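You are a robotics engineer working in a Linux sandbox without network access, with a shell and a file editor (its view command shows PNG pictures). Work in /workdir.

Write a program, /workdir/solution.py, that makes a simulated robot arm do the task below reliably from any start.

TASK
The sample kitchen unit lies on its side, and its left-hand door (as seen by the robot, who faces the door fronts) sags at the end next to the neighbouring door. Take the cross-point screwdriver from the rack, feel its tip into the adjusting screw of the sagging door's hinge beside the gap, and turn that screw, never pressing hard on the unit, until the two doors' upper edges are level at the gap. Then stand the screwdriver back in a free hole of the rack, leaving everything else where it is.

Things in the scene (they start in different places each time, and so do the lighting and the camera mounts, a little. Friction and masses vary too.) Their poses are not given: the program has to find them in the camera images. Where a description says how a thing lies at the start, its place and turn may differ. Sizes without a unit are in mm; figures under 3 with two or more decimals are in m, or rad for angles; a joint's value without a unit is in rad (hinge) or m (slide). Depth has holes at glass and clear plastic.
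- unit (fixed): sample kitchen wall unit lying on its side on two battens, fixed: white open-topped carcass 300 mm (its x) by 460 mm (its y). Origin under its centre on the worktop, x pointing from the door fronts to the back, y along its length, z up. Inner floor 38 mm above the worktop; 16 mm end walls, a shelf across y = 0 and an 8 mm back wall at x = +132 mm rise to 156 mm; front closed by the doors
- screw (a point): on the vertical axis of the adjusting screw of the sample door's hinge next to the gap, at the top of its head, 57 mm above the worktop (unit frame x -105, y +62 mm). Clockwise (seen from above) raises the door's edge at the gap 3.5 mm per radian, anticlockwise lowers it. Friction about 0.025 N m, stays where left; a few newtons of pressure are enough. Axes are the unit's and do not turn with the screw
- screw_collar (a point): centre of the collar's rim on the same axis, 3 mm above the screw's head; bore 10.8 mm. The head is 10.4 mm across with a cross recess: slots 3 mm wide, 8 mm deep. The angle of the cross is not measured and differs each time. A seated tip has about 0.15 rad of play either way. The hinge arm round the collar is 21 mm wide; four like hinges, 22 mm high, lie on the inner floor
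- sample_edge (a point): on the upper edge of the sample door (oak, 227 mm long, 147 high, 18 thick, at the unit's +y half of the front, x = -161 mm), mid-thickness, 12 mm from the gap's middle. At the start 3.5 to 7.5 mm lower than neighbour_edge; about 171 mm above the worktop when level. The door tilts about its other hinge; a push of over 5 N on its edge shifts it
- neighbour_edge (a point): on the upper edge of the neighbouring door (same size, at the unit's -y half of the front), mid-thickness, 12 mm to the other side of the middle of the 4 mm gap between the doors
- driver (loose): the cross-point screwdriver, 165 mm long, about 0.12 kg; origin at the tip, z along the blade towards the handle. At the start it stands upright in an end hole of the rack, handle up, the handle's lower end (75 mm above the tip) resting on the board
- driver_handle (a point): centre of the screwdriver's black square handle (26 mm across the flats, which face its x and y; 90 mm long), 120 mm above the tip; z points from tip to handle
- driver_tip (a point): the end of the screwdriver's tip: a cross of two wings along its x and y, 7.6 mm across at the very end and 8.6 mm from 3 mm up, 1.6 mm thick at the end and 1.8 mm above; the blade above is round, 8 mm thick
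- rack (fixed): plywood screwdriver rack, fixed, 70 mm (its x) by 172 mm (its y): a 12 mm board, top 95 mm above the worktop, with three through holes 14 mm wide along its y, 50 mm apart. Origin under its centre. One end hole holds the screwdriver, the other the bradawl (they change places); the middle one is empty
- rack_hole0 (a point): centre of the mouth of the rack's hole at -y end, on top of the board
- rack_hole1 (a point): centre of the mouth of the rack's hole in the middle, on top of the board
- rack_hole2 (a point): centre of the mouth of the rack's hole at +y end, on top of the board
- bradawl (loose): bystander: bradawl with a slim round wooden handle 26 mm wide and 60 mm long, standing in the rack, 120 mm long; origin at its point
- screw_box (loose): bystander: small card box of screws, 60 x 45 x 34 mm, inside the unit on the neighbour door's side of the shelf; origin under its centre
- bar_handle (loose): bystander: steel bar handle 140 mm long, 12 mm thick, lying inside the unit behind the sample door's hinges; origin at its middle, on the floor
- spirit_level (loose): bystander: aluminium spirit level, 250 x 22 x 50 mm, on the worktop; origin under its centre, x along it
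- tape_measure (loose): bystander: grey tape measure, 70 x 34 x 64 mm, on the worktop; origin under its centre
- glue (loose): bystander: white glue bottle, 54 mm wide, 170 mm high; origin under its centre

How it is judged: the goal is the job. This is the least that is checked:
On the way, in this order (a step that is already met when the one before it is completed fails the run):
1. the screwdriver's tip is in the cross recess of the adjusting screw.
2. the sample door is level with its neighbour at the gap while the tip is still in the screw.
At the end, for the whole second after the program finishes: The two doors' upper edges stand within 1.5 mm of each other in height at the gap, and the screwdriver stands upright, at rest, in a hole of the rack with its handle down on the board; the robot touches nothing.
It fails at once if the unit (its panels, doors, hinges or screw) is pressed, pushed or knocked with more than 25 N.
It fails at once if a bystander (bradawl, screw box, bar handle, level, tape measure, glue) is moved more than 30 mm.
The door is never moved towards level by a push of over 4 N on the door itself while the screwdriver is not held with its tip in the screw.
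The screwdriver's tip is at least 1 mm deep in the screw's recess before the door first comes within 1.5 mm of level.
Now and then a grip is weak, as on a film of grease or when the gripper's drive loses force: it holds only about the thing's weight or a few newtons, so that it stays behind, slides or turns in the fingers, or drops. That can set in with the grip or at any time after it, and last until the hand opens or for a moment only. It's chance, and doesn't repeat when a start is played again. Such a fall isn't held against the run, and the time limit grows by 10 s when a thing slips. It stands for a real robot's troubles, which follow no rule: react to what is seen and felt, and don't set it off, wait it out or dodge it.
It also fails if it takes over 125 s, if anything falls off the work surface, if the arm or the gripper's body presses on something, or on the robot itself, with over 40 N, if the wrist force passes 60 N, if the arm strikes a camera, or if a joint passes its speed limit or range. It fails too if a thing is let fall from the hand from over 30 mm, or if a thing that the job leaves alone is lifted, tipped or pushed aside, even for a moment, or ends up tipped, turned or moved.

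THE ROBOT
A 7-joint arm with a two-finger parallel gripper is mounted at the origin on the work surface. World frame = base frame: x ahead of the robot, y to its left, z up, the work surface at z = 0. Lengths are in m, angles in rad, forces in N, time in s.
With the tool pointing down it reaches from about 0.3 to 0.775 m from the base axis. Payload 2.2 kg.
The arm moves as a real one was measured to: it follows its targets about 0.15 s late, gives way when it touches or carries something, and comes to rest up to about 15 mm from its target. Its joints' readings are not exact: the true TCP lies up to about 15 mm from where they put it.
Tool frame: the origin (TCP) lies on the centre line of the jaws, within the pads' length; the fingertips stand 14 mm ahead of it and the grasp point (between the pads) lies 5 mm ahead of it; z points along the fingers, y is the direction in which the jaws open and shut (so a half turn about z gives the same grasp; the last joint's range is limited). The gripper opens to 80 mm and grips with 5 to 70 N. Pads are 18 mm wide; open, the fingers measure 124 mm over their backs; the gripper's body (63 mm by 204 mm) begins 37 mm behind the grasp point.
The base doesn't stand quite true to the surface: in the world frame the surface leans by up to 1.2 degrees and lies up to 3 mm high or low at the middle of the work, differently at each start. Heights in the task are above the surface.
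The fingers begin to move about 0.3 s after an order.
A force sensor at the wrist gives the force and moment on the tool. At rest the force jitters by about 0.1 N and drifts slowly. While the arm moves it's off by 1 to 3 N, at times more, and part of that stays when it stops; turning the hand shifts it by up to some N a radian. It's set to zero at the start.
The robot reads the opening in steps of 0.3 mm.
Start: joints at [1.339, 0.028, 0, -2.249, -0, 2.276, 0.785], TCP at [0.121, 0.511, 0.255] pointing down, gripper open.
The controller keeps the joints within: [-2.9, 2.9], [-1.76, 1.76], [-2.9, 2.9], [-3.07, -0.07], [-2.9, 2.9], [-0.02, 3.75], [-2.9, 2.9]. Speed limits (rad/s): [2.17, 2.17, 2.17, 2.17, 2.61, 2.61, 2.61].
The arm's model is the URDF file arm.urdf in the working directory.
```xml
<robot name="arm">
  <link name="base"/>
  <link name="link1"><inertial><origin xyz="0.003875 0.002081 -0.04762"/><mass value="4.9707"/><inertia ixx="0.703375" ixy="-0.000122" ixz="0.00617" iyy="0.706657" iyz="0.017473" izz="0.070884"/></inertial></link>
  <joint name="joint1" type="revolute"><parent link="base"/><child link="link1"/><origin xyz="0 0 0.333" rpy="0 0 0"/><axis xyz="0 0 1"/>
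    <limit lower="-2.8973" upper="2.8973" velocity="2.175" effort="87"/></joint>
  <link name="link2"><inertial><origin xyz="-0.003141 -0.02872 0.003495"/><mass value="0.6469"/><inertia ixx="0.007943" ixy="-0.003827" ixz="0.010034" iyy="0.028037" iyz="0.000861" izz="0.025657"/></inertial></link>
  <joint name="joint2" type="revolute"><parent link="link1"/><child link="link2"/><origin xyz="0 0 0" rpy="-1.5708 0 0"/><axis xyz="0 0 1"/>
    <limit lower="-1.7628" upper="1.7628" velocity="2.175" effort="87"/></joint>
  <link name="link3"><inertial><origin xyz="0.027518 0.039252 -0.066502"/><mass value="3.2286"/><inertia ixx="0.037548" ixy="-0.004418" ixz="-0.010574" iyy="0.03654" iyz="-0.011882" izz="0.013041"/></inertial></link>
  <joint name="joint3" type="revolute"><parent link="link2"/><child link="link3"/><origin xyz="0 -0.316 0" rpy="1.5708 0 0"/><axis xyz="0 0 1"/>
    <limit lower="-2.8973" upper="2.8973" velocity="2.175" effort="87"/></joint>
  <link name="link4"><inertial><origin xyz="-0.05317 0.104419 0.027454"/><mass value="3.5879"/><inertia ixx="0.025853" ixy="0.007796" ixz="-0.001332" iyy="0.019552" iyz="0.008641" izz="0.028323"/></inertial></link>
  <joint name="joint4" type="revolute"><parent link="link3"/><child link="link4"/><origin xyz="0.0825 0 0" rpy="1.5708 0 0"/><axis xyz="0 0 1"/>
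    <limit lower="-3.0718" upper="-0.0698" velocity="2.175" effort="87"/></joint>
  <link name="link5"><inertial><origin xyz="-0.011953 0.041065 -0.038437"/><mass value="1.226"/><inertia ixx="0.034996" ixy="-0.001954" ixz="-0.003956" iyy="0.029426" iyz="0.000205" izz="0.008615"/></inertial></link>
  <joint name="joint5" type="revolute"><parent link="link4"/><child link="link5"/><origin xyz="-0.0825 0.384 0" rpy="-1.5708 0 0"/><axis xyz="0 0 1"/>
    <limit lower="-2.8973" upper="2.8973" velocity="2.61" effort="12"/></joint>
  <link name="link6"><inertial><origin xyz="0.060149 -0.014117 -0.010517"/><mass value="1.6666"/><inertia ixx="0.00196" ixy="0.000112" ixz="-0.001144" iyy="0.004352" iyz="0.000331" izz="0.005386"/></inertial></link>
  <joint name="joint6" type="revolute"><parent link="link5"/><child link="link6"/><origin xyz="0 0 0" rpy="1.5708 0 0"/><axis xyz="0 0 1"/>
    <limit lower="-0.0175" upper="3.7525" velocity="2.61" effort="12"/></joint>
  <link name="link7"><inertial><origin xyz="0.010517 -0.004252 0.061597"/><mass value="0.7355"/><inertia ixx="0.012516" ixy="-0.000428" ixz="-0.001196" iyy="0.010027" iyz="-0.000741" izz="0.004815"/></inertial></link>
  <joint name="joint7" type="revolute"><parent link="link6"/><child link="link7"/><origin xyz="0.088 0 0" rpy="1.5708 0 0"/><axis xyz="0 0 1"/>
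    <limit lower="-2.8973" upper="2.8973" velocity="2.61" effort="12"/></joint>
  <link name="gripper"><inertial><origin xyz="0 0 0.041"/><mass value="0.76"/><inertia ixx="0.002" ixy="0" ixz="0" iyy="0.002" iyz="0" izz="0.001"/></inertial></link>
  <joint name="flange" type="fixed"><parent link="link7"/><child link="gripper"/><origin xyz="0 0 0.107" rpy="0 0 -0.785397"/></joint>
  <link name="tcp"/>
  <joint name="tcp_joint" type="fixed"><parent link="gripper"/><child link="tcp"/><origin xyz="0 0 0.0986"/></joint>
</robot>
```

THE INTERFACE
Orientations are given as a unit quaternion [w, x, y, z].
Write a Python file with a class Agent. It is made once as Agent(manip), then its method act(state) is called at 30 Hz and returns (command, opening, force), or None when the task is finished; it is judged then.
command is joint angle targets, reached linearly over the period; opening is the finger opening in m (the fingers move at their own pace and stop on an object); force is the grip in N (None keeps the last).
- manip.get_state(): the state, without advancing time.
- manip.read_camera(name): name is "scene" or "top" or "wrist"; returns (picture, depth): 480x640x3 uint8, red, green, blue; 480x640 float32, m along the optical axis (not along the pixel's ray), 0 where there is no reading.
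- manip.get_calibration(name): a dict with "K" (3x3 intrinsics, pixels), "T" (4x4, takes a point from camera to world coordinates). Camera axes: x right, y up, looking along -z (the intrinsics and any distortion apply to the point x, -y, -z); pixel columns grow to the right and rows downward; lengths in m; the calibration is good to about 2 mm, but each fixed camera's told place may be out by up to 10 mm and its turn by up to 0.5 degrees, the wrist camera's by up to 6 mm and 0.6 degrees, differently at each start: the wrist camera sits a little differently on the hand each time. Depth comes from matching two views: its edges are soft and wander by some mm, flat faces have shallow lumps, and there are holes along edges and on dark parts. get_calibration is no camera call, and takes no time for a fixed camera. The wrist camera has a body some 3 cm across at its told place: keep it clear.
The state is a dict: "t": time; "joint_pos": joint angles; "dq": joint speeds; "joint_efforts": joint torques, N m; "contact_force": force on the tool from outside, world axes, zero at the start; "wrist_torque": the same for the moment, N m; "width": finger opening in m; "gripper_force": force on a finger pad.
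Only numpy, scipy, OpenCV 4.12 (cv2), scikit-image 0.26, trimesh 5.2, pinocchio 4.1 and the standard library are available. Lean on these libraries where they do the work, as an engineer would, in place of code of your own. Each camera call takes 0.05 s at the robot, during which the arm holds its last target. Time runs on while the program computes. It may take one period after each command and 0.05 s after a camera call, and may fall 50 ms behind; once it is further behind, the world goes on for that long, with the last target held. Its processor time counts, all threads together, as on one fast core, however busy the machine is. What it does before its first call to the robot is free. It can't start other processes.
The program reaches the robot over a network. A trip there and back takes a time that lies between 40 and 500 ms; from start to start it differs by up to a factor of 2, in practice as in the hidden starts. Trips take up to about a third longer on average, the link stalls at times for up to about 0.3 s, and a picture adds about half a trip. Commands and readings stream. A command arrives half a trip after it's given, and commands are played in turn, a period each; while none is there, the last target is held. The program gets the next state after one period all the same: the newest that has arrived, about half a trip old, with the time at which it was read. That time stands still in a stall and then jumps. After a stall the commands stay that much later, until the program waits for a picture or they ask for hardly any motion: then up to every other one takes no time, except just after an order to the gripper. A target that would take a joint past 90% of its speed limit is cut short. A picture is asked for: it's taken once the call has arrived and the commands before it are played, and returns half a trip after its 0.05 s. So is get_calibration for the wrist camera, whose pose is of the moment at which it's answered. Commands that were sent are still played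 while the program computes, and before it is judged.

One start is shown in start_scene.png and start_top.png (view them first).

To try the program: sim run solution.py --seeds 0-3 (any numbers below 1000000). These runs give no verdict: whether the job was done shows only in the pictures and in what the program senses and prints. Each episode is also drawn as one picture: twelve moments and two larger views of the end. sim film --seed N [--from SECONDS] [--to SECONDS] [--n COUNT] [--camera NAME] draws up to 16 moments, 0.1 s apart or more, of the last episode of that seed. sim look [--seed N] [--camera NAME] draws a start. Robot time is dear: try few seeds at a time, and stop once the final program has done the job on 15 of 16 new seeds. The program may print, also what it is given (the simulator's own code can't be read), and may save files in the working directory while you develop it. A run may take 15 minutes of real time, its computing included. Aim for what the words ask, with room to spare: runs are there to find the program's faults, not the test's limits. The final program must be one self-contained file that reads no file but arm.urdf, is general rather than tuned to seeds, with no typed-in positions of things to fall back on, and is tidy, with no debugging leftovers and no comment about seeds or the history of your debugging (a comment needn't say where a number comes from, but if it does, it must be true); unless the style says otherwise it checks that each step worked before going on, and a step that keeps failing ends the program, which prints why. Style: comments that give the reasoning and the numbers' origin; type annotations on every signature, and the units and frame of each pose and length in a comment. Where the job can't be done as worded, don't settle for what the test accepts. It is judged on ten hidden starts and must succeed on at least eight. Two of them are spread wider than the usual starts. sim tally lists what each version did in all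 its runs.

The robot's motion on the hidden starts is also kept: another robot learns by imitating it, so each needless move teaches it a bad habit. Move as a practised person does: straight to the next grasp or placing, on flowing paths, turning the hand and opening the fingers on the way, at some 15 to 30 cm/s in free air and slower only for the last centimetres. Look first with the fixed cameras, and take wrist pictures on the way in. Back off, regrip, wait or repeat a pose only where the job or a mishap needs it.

View /workdir/start_scene.png

View /workdir/start_top.png

```bash
cd /workdir; ls -la; sim --help; sim run --help; sim look --help; sim film --help; nproc; free -g
```

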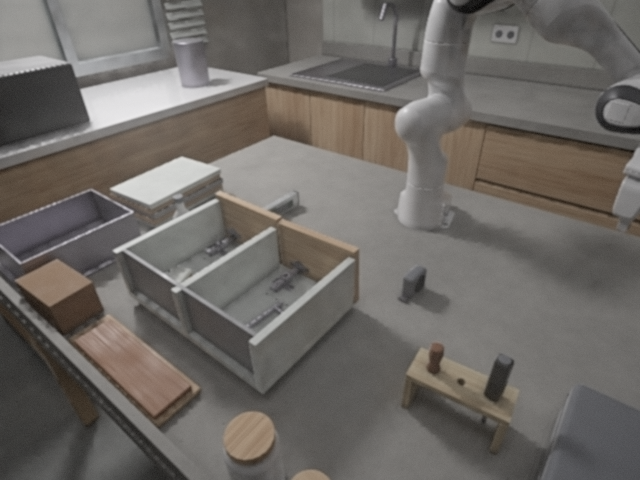

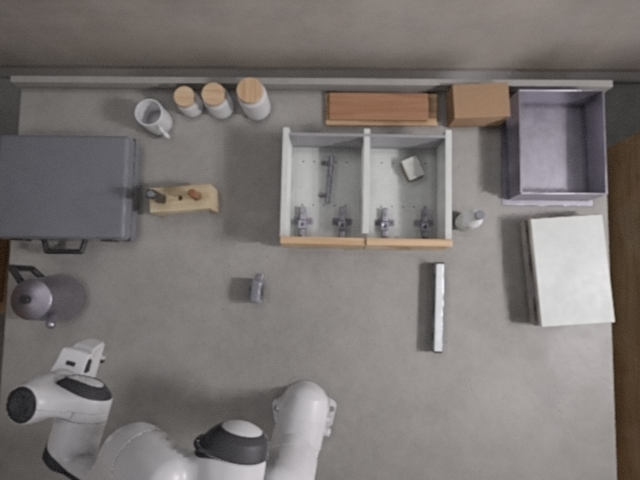

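```text
total 744
drwxr-xr-x  3 agent agent   4096 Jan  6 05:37 .
drwxr-xr-x 23 root  root    4096 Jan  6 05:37 ..
-rw-r--r--  1 agent agent   3571 Jan  1  1970 arm.urdf
drwxr-xr-x  2 agent agent   4096 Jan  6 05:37 pics
-rw-r--r--  1 agent agent 385773 Jan  1  1970 start_scene.png
-rw-r--r--  1 agent agent 354703 Jan  1  1970 start_top.png
usage: sim [-h] {run,look,film,tally} ...

positional arguments:
  {run,look,film,tally}

options:
  -h, --help            show this help message and exit
usage: sim run [-h] [--seeds SEEDS] [--film] program

positional arguments:
  program

options:
  -h, --help     show this help message and exit
  --seeds SEEDS
  --film
usage: sim look [-h] [--seed SEED] [--camera CAMERA]

options:
  -h, --help       show this help message and exit
  --seed SEED
  --camera CAMERA
usage: sim film [-h] [--seed SEED] [--from START] [--to STOP] [--n N]
                [--camera CAMERA]

options:
  -h, --help       show this help message and exit
  --seed SEED
  --from START
  --to STOP
  --n N
  --camera CAMERA
4
               total        used        free      shared  buff/cache   available
Mem:               7           0           7           0           0           7
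Swap:              0           0           0
```

```bash
cd /workdir; mkdir -p data; cat > grab.py <<'E'
import numpy as np, pickle, time, os
class Agent:
    def __init__(s, manip):
        s.m=manip
    def act(s, st):
        d={'state':st}
        for c in ['top','scene','wrist']:
            t0=s.m.get_state()['t']
            d[c]=(s.m.read_camera(c), s.m.get_calibration(c))
            print(c, t0, s.m.get_state()['t'])
            print(d[c][1])
        print(st)
        n='data/g_%d.pkl'%(int(abs(d['top'][1]['T'][0,3])*1e7)%100000)
        print(n)
        pickle.dump(d,open(n,'wb'))
        return None
E
time sim run grab.py --seeds 0-1; ls data pics; which python python3; python3 -c "import matplotlib; print(matplotlib.__version__)"
```

```text
seed 0: ran (3.69 s)
  peaks (forces smoothed over 0.04 s; joint_speed as a share of its limit): {'wrist_N': 0.05, 'joint_speed': 0.0}
  printed:
    top 0.0 0.4583
    {'K': array([[493.3709713 ,   0.        , 327.03685205],
           [  0.        , 493.3709713 , 241.60059978],
           [  0.        ,   0.        ,   1.        ]]), 'T': array([[-0.01019942,  0.9972122 , -0.07391752,  0.36651275],
           [-0.99989992, -0.01089581, -0.00902402, -0.09254601],
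           [-0.00980425,  0.07381808,  0.99722353,  1.44702118],
           [ 0.        ,  0.        ,  0.        ,  1.        ]])}
    scene 0.4583 1.125
    {'K': array([[414.54304097,   0.        , 318.8191835 ],
           [  0.        , 414.54304097, 239.43058775],
           [  0.        ,   0.        ,   1.        ]]), 'T': array([[-0.63776277, -0.45653049,  0.62035358,  1.08038055],
           [ 0.7699652 , -0.39911282,  0.49785797,  0.44347253],
           [ 0.02030372,  0.79516594,  0.60605188,  0.73787372],
           [ 0.        ,  0.        ,  0.        ,  1.        ]])}
    wrist 1.125 2.1833
    {'K': array([[416.18220005,   0.        , 314.66429743],
           [  0.        , 416.18220005, 234.78667417],
           [  0.        ,   0.        ,   1.        ]]), 'T': array([[ 9.73283382e-01,  2.14814846e-01,  8.10804495e-02,
             1.23701141e-01],
           [-2.29606149e-01,  9.09517637e-01,  3.46494853e-01,
             5.88888880e-01],
           [ 6.88139795e-04, -3.55854253e-01,  9.34541212e-01,
             3.30737614e-01],
           [ 0.00000000e+00,  0.00000000e+00,  0.00000000e+00,
             1.00000000e+00]])}
    {'t': 0.0, 'joint_pos': array([ 1.33889330e+00,  3.13855804e-02,  1.12971536e-04, -2.24825182e+00,
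           -3.58037431e-06,  2.27637783e+00,  7.85412719e-01]), 'dq': array([-0.0030577 , -0.00116792, -0.00261264,  0.00010451,  0.00139447,
            0.00501248,  0.00057062]), 'joint_efforts': array([ -0.10176725, -30.32285315,  -0.03584006,  21.19276618,
             0.4670229 ,   2.37486185,  -0.08839712]), 'contact_force': array([0., 0., 0.]), 'wrist_torque': array([-0.00170309, -0.00110162, -0.00256172]), 'gripper_force': 0.0, 'width': 0.08063999999999999}
    data/g_65127.pkl
seed 1: ran (3.44 s)
  peaks (forces smoothed over 0.04 s; joint_speed as a share of its limit): {'wrist_N': 0.09, 'joint_speed': 0.0}
  printed:
    top 0.0 0.4167
    {'K': array([[493.3709713 ,   0.        , 327.03685205],
           [  0.        , 493.3709713 , 241.60059978],
           [  0.        ,   0.        ,   1.        ]]), 'T': array([[-0.02007974,  0.99758929, -0.06642596,  0.36779827],
           [-0.99978973, -0.02031159, -0.00281667, -0.06275039],
           [-0.0041591 ,  0.06635544,  0.99778738,  1.46389503],
           [ 0.        ,  0.        ,  0.        ,  1.        ]])}
    scene 0.4167 1.0
    {'K': array([[414.54304097,   0.        , 318.8191835 ],
           [  0.        , 414.54304097, 239.43058775],
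           [  0.        ,   0.        ,   1.        ]]), 'T': array([[-0.61492975, -0.44772651,  0.64915513,  1.09592311],
           [ 0.7883907 , -0.36717511,  0.49358134,  0.43215603],
           [ 0.01736415,  0.81530571,  0.57877032,  0.67626375],
           [ 0.        ,  0.        ,  0.        ,  1.        ]])}
    wrist 1.0 1.9667
    {'K': array([[416.18220005,   0.        , 314.66429743],
           [  0.        , 416.18220005, 234.78667417],
           [  0.        ,   0.        ,   1.        ]]), 'T': array([[ 9.73295189e-01,  2.14766776e-01,  8.10660633e-02,
             1.23667629e-01],
           [-2.29556097e-01,  9.09523688e-01,  3.46512133e-01,
             5.88900167e-01],
           [ 6.87789010e-04, -3.55867801e-01,  9.34536053e-01,
             3.30735528e-01],
           [ 0.00000000e+00,  0.00000000e+00,  0.00000000e+00,
             1.00000000e+00]])}
    {'t': 0.0, 'joint_pos': array([ 1.33894058e+00,  3.14174923e-02,  1.14209232e-04, -2.24825204e+00,
           -1.53302536e-06,  2.27640163e+00,  7.85396636e-01]), 'dq': array([-0.00266931, -0.00049599,  0.00327583,  0.00237571,  0.00187573,
            0.00295761,  0.00153938]), 'joint_efforts': array([ -0.51231582, -29.96478685,  -0.42441642,  21.38084232,
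             0.49353424,   2.41086405,  -0.08823155]), 'contact_force': array([0., 0., 0.]), 'wrist_torque': array([ 0.00252793, -0.00578379,  0.00171119]), 'gripper_force': 0.0, 'width': 0.08063999999999999}
    data/g_77982.pkl
2 run
data:
g_65127.pkl
g_77982.pkl

pics:
/bin/python
/bin/python3

real	0m6.008s
user	0m0.039s
sys	0m0.011s
Traceback (most recent call last):
  File "<string>", line 1, in <module>
    import matplotlib; print(matplotlib.__version__)
    ^^^^^^^^^^^^^^^^^
ModuleNotFoundError: No module named 'matplotlib'
```

```bash
cd /workdir; mv data/g_65127.pkl data/s0.pkl; mv data/g_77982.pkl data/s1.pkl
cat > grab.py <<'E'
import numpy as np, pickle, time, os
class Agent:
    def __init__(s, manip):
        s.m=manip
    def act(s, st):
        d={'state':st}
        for c in ['top','scene','wrist']:
            d[c]=(s.m.read_camera(c), s.m.get_calibration(c))
        pickle.dump(d,open('data/last.pkl','wb'))
        return None
E
for i in 2 3 4 5 6 7 8 9 10 11; do sim run grab.py --seeds $i >/dev/null; mv data/last.pkl data/s$i.pkl; done
cat > v.py <<'E'
import pickle,numpy as np,cv2
D=[pickle.load(open(f'data/s{i}.pkl','rb')) for i in range(12)]
for c in ['top','scene']:
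    ims=[d[c][0][0][...,::-1] for d in D]
    cv2.imwrite(f'pics/all_{c}.png',np.vstack([np.hstack(ims[i*3:i*3+3]) for i in range(4)]))
d=D[0]
rows=[]
for c in ['top','scene','wrist']:
    (im,z),cal=d[c]
    K,T=cal['K'],cal['T']
    v,u=np.mgrid[:480,:640]
    P=np.stack([(u-K[0,2])/K[0,0]*z,-(v-K[1,2])/K[1,1]*z,-z],-1)@T[:3,:3].T+T[:3,3]
    h=cv2.applyColorMap(np.clip((P[...,2]+.02)/.22*255,0,255).astype(np.uint8),cv2.COLORMAP_TURBO);h[z==0]=0
    rows.append(np.hstack([im[...,::-1],h]))
cv2.imwrite('pics/d.png',np.vstack(rows))
E
python3 v.py; ls pics; sim tally
```

View /workdir/pics/all_top.png

View /workdir/pics/d.png

View /workdir/pics/all_scene.png

```text
all_scene.png
all_top.png
d.png
version 1, grab.py: 2 runs, on seeds 0-1; peak wrist force 0 N, highest fall 0 mm, largest shift of a thing to be left alone 0 mm
version 2, grab.py: 10 runs, on seeds 2-11; peak wrist force 0 N, highest fall 0 mm, largest shift of a thing to be left alone 0 mm
The program as it stands hasn't run.
```

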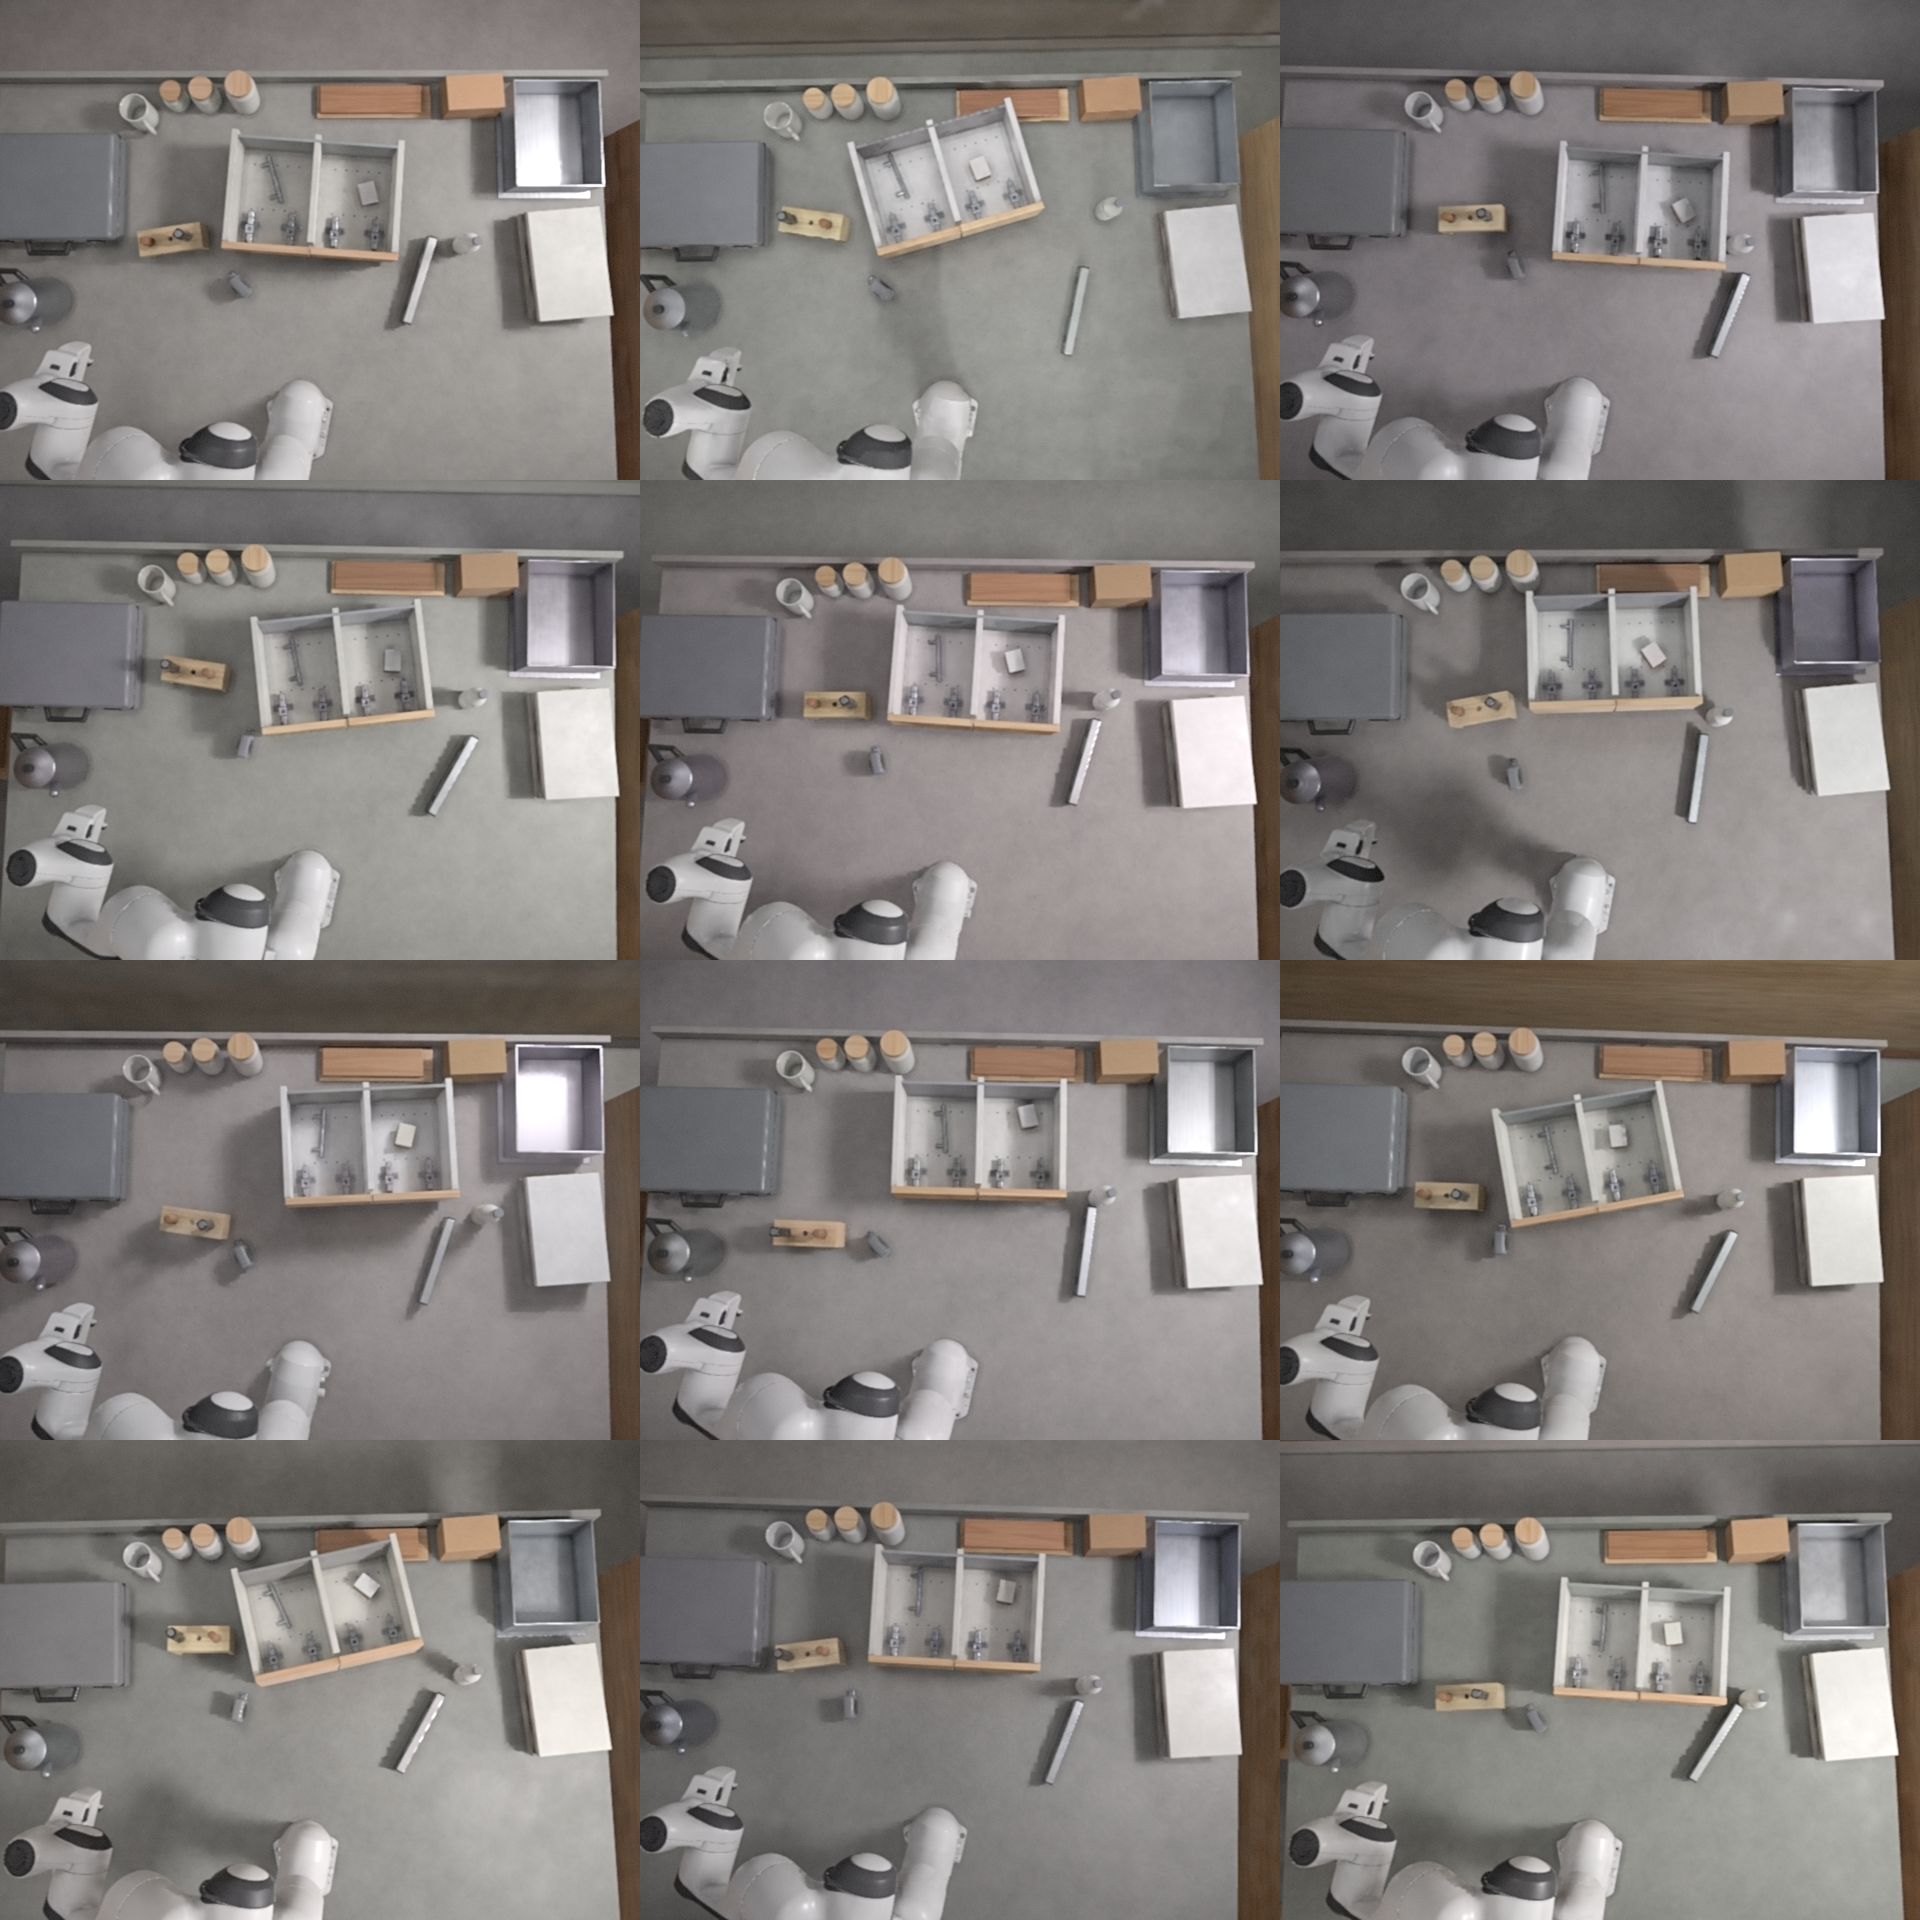

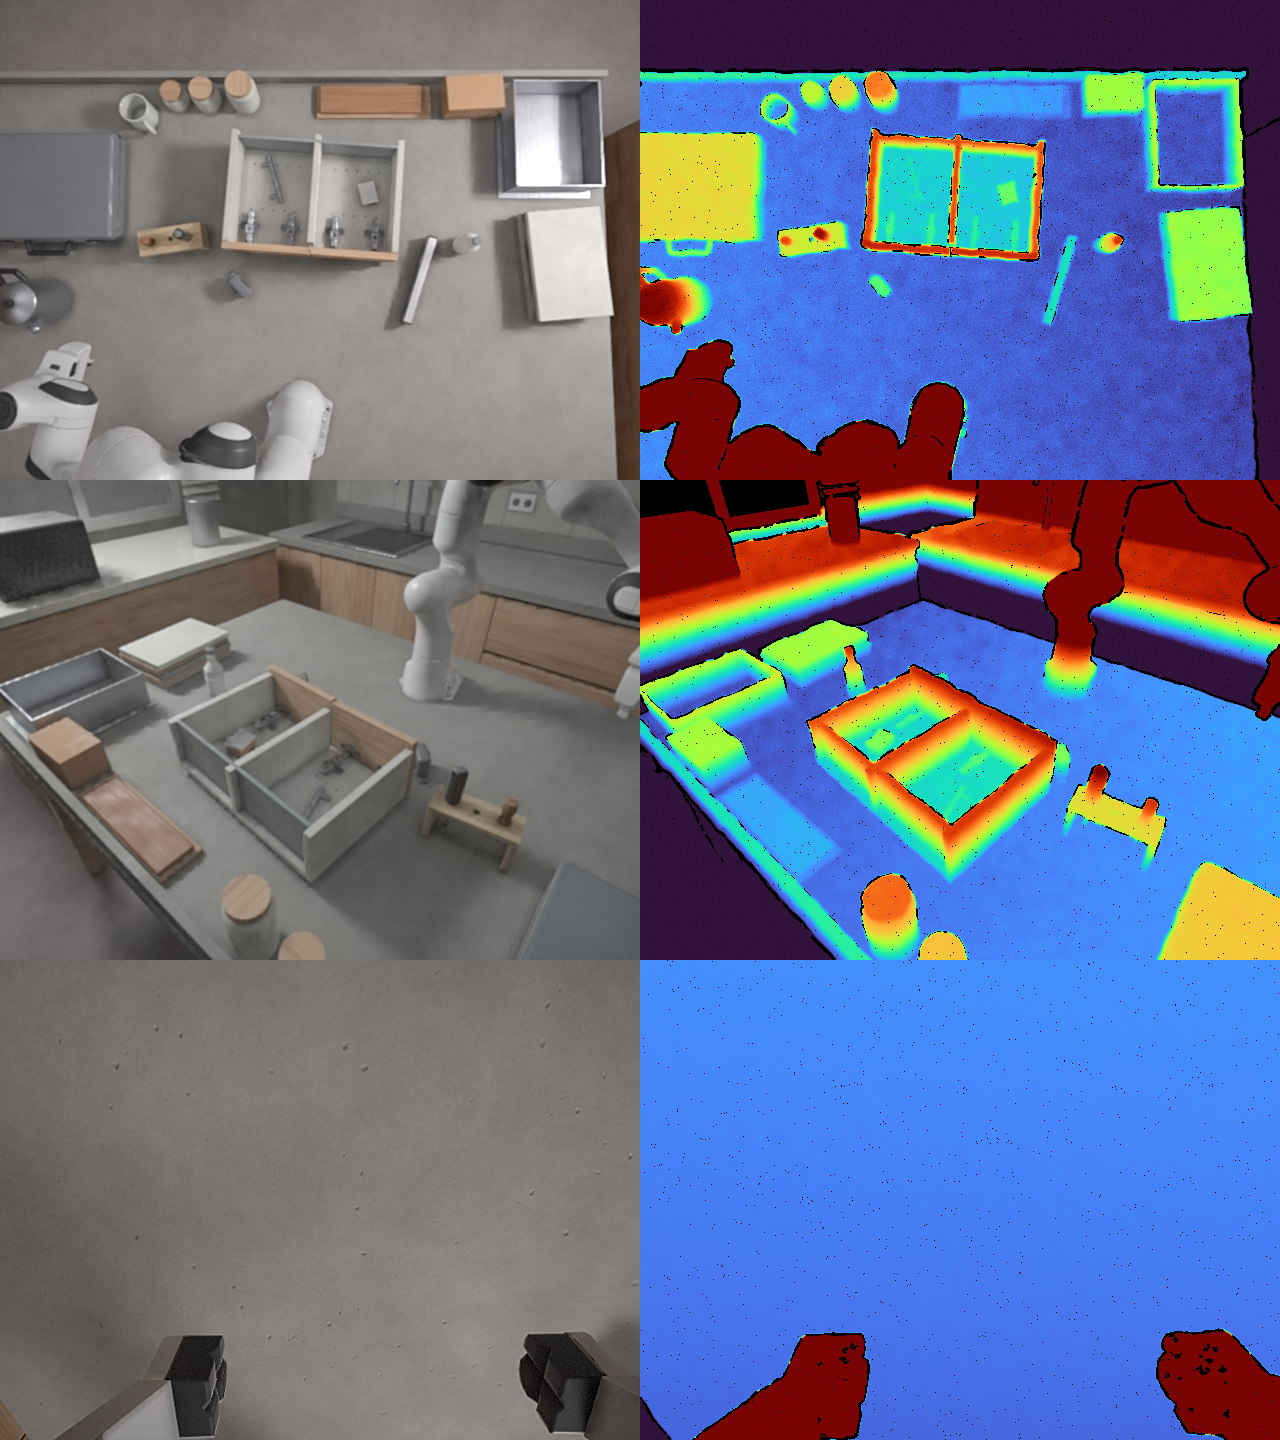

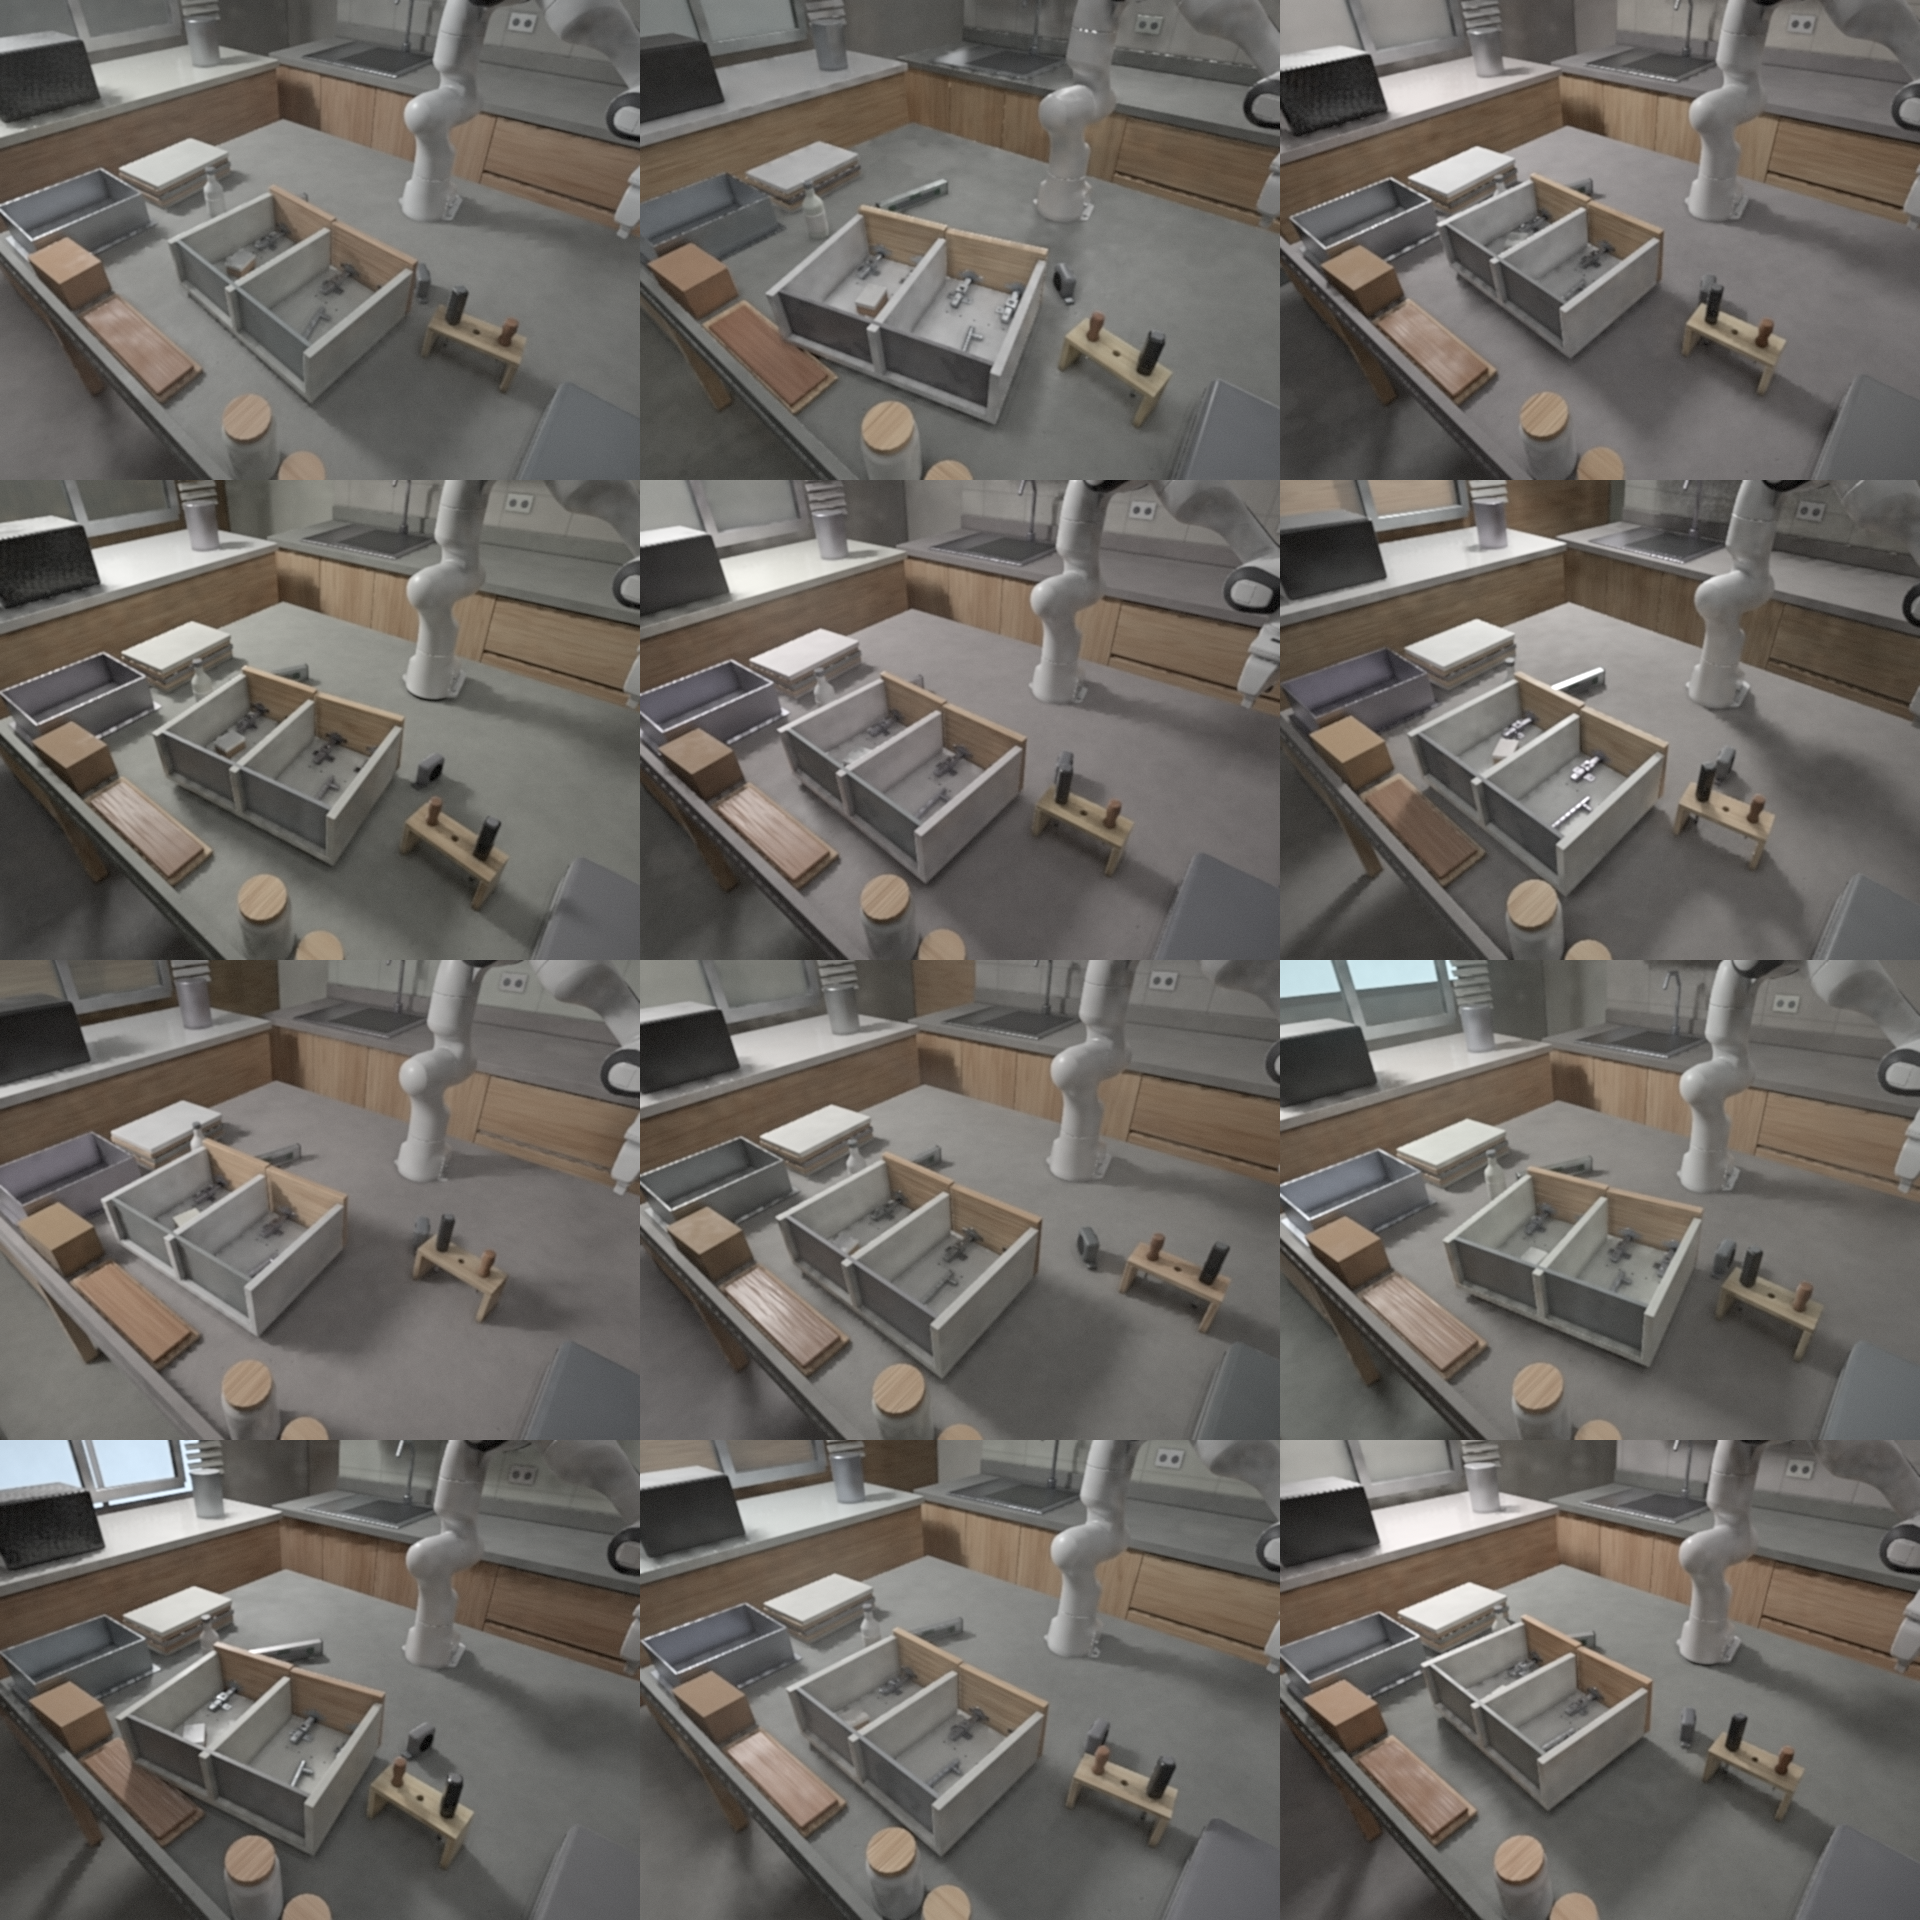

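```bash
cd /workdir; cat > lib0.py <<'E'
import pickle,numpy as np,cv2,pinocchio as pin
np.set_printoptions(precision=4,suppress=True,linewidth=170)
M=pin.buildModelFromUrdf('arm.urdf');Dd=M.createData();F=M.getFrameId('tcp')
def fk(q):
    pin.framesForwardKinematics(M,Dd,np.asarray(q));return Dd.oMf[F].homogeneous.copy()
def jac(q): return pin.computeFrameJacobian(M,Dd,np.asarray(q),F,pin.LOCAL_WORLD_ALIGNED).copy()
def cloud(z,K,T):
    v,u=np.mgrid[:480,:640]
    return np.stack([(u-K[0,2])/K[0,0]*z,-(v-K[1,2])/K[1,1]*z,-z],-1)@T[:3,:3].T+T[:3,3]
def plot(fn,panels,W=1500,H=230):
    cols=[(0,0,220),(0,150,0),(220,0,0),(0,150,200),(180,0,180),(150,150,0),(0,0,0)]
    out=[]
    for name,t,Y in panels:
        Y=np.asarray(Y,float).reshape(len(t),-1);im=np.full((H,W,3),255,np.uint8)
        lo,hi=np.nanmin(Y),np.nanmax(Y)+1e-9;t0,t1=min(t),max(t)
        X=lambda a:(60+(np.asarray(a)-t0)/(t1-t0)*(W-70));Yp=lambda a:H-20-(np.asarray(a)-lo)/(hi-lo)*(H-35)
        def ticks(a,b,n):
            s=10**np.floor(np.log10((b-a)/n));s*=[m for m in(1,2,5,10) if (b-a)/(s*m)<=n][0];return np.arange(np.ceil(a/s)*s,b,s)
        for y in ticks(lo,hi,8): cv2.line(im,(60,int(Yp(y))),(W,int(Yp(y))),(220,)*3);cv2.putText(im,'%.4g'%(round(y,8)),(2,int(Yp(y))+4),0,.4,(0,0,0))
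        for x in ticks(t0,t1,30): cv2.line(im,(int(X(x)),0),(int(X(x)),H-20),(220,)*3);cv2.putText(im,'%.4g'%x,(int(X(x))-8,H-5),0,.4,(0,0,0))
        for k in range(Y.shape[1]): cv2.polylines(im,[np.c_[X(t),Yp(Y[:,k])].astype(np.int32)],False,cols[k%7],1,cv2.LINE_AA)
        cv2.putText(im,name,(70,14),0,.5,(0,0,0));out.append(im)
    cv2.imwrite(fn,np.vstack(out))
E
cat > v.py <<'E'
from lib0 import *
D=[pickle.load(open(f'data/s{i}.pkl','rb')) for i in range(12)]
ims=[];pl=[]
for d in D:
    (im,z),cal=d['wrist']
    X=np.linalg.inv(fk(d['state']['joint_pos']))@cal['T']
    if len(ims)<2: print(X)
    P=cloud(z,cal['K'],X); m=(z>0)&(z<.2)
    p=P[m]*1000
    s=''
    for sg in(1,-1):
        a=p[(p[:,1]*sg>0)&(p[:,2]>0)]
        s+=' x %.1f y %.1f z %.1f |'%(np.percentile(a[:,0],90),np.percentile(a[:,1]*sg,20)*sg,np.percentile(a[:,2],90))
    print(s,z[m].min())
    ims.append(im[350:,:,::-1])
    c=np.full((300,1300,3),255,np.uint8)
    for a,col in zip(p,im[m]):
        cv2.circle(c,(int(450+a[1]*6),int(150-a[0]*6)),0,(0,0,0) if a[2]>0 else (0,0,255))
        cv2.circle(c,(int(1100+a[0]*6),int(150+a[2]*6)),0,(0,0,0) if a[1]>0 else (255,0,0))
    pl.append(c)
cv2.imwrite('pics/a.png',cv2.convertScaleAbs(np.vstack([np.hstack(ims[i*2:i*2+2]) for i in range(6)]),alpha=1.6))
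cv2.imwrite('pics/b.png',np.vstack(pl[:3]))
E
python3 v.py
```

View /workdir/pics/a.png

View /workdir/pics/b.png

```text
[[ 0.0001  0.9357  0.3528  0.0764]
 [ 1.      0.0001 -0.0007 -0.0149]
 [-0.0007  0.3528 -0.9357 -0.078 ]
 [ 0.      0.      0.      1.    ]]
 x 5.8 y 41.6 z 10.8 | x 5.8 y -39.4 z 10.5 | 0.07570119
[[ 0.0001  0.9357  0.3528  0.0764]
 [ 1.      0.0001 -0.0007 -0.0149]
 [-0.0007  0.3528 -0.9357 -0.078 ]
 [ 0.      0.      0.      1.    ]]
 x 6.7 y 35.4 z 11.3 | x 6.4 y -45.9 z 11.1 | 0.074421376
 x 4.2 y 39.6 z 12.2 | x 4.6 y -41.0 z 12.3 | 0.076837845
 x 9.4 y 39.6 z 10.9 | x 9.5 y -41.2 z 12.4 | 0.07142618
 x 9.8 y 39.5 z 14.6 | x 9.4 y -41.7 z 14.0 | 0.06277551
 x 12.2 y 40.8 z 14.4 | x 12.8 y -40.2 z 13.9 | 0.05974903
 x 9.0 y 41.2 z 9.0 | x 8.8 y -39.8 z 10.0 | 0.071389504
 x 9.3 y 37.5 z 11.3 | x 8.8 y -43.4 z 12.4 | 0.071667306
 x 7.3 y 36.9 z 11.0 | x 7.6 y -44.0 z 11.1 | 0.07346232
 x 8.7 y 41.4 z 11.0 | x 8.7 y -39.5 z 12.6 | 0.07251063
 x 5.2 y 35.6 z 13.9 | x 5.1 y -45.3 z 13.7 | 0.07561347
 x 3.8 y 40.6 z 12.9 | x 3.9 y -40.3 z 13.5 | 0.07746242
```

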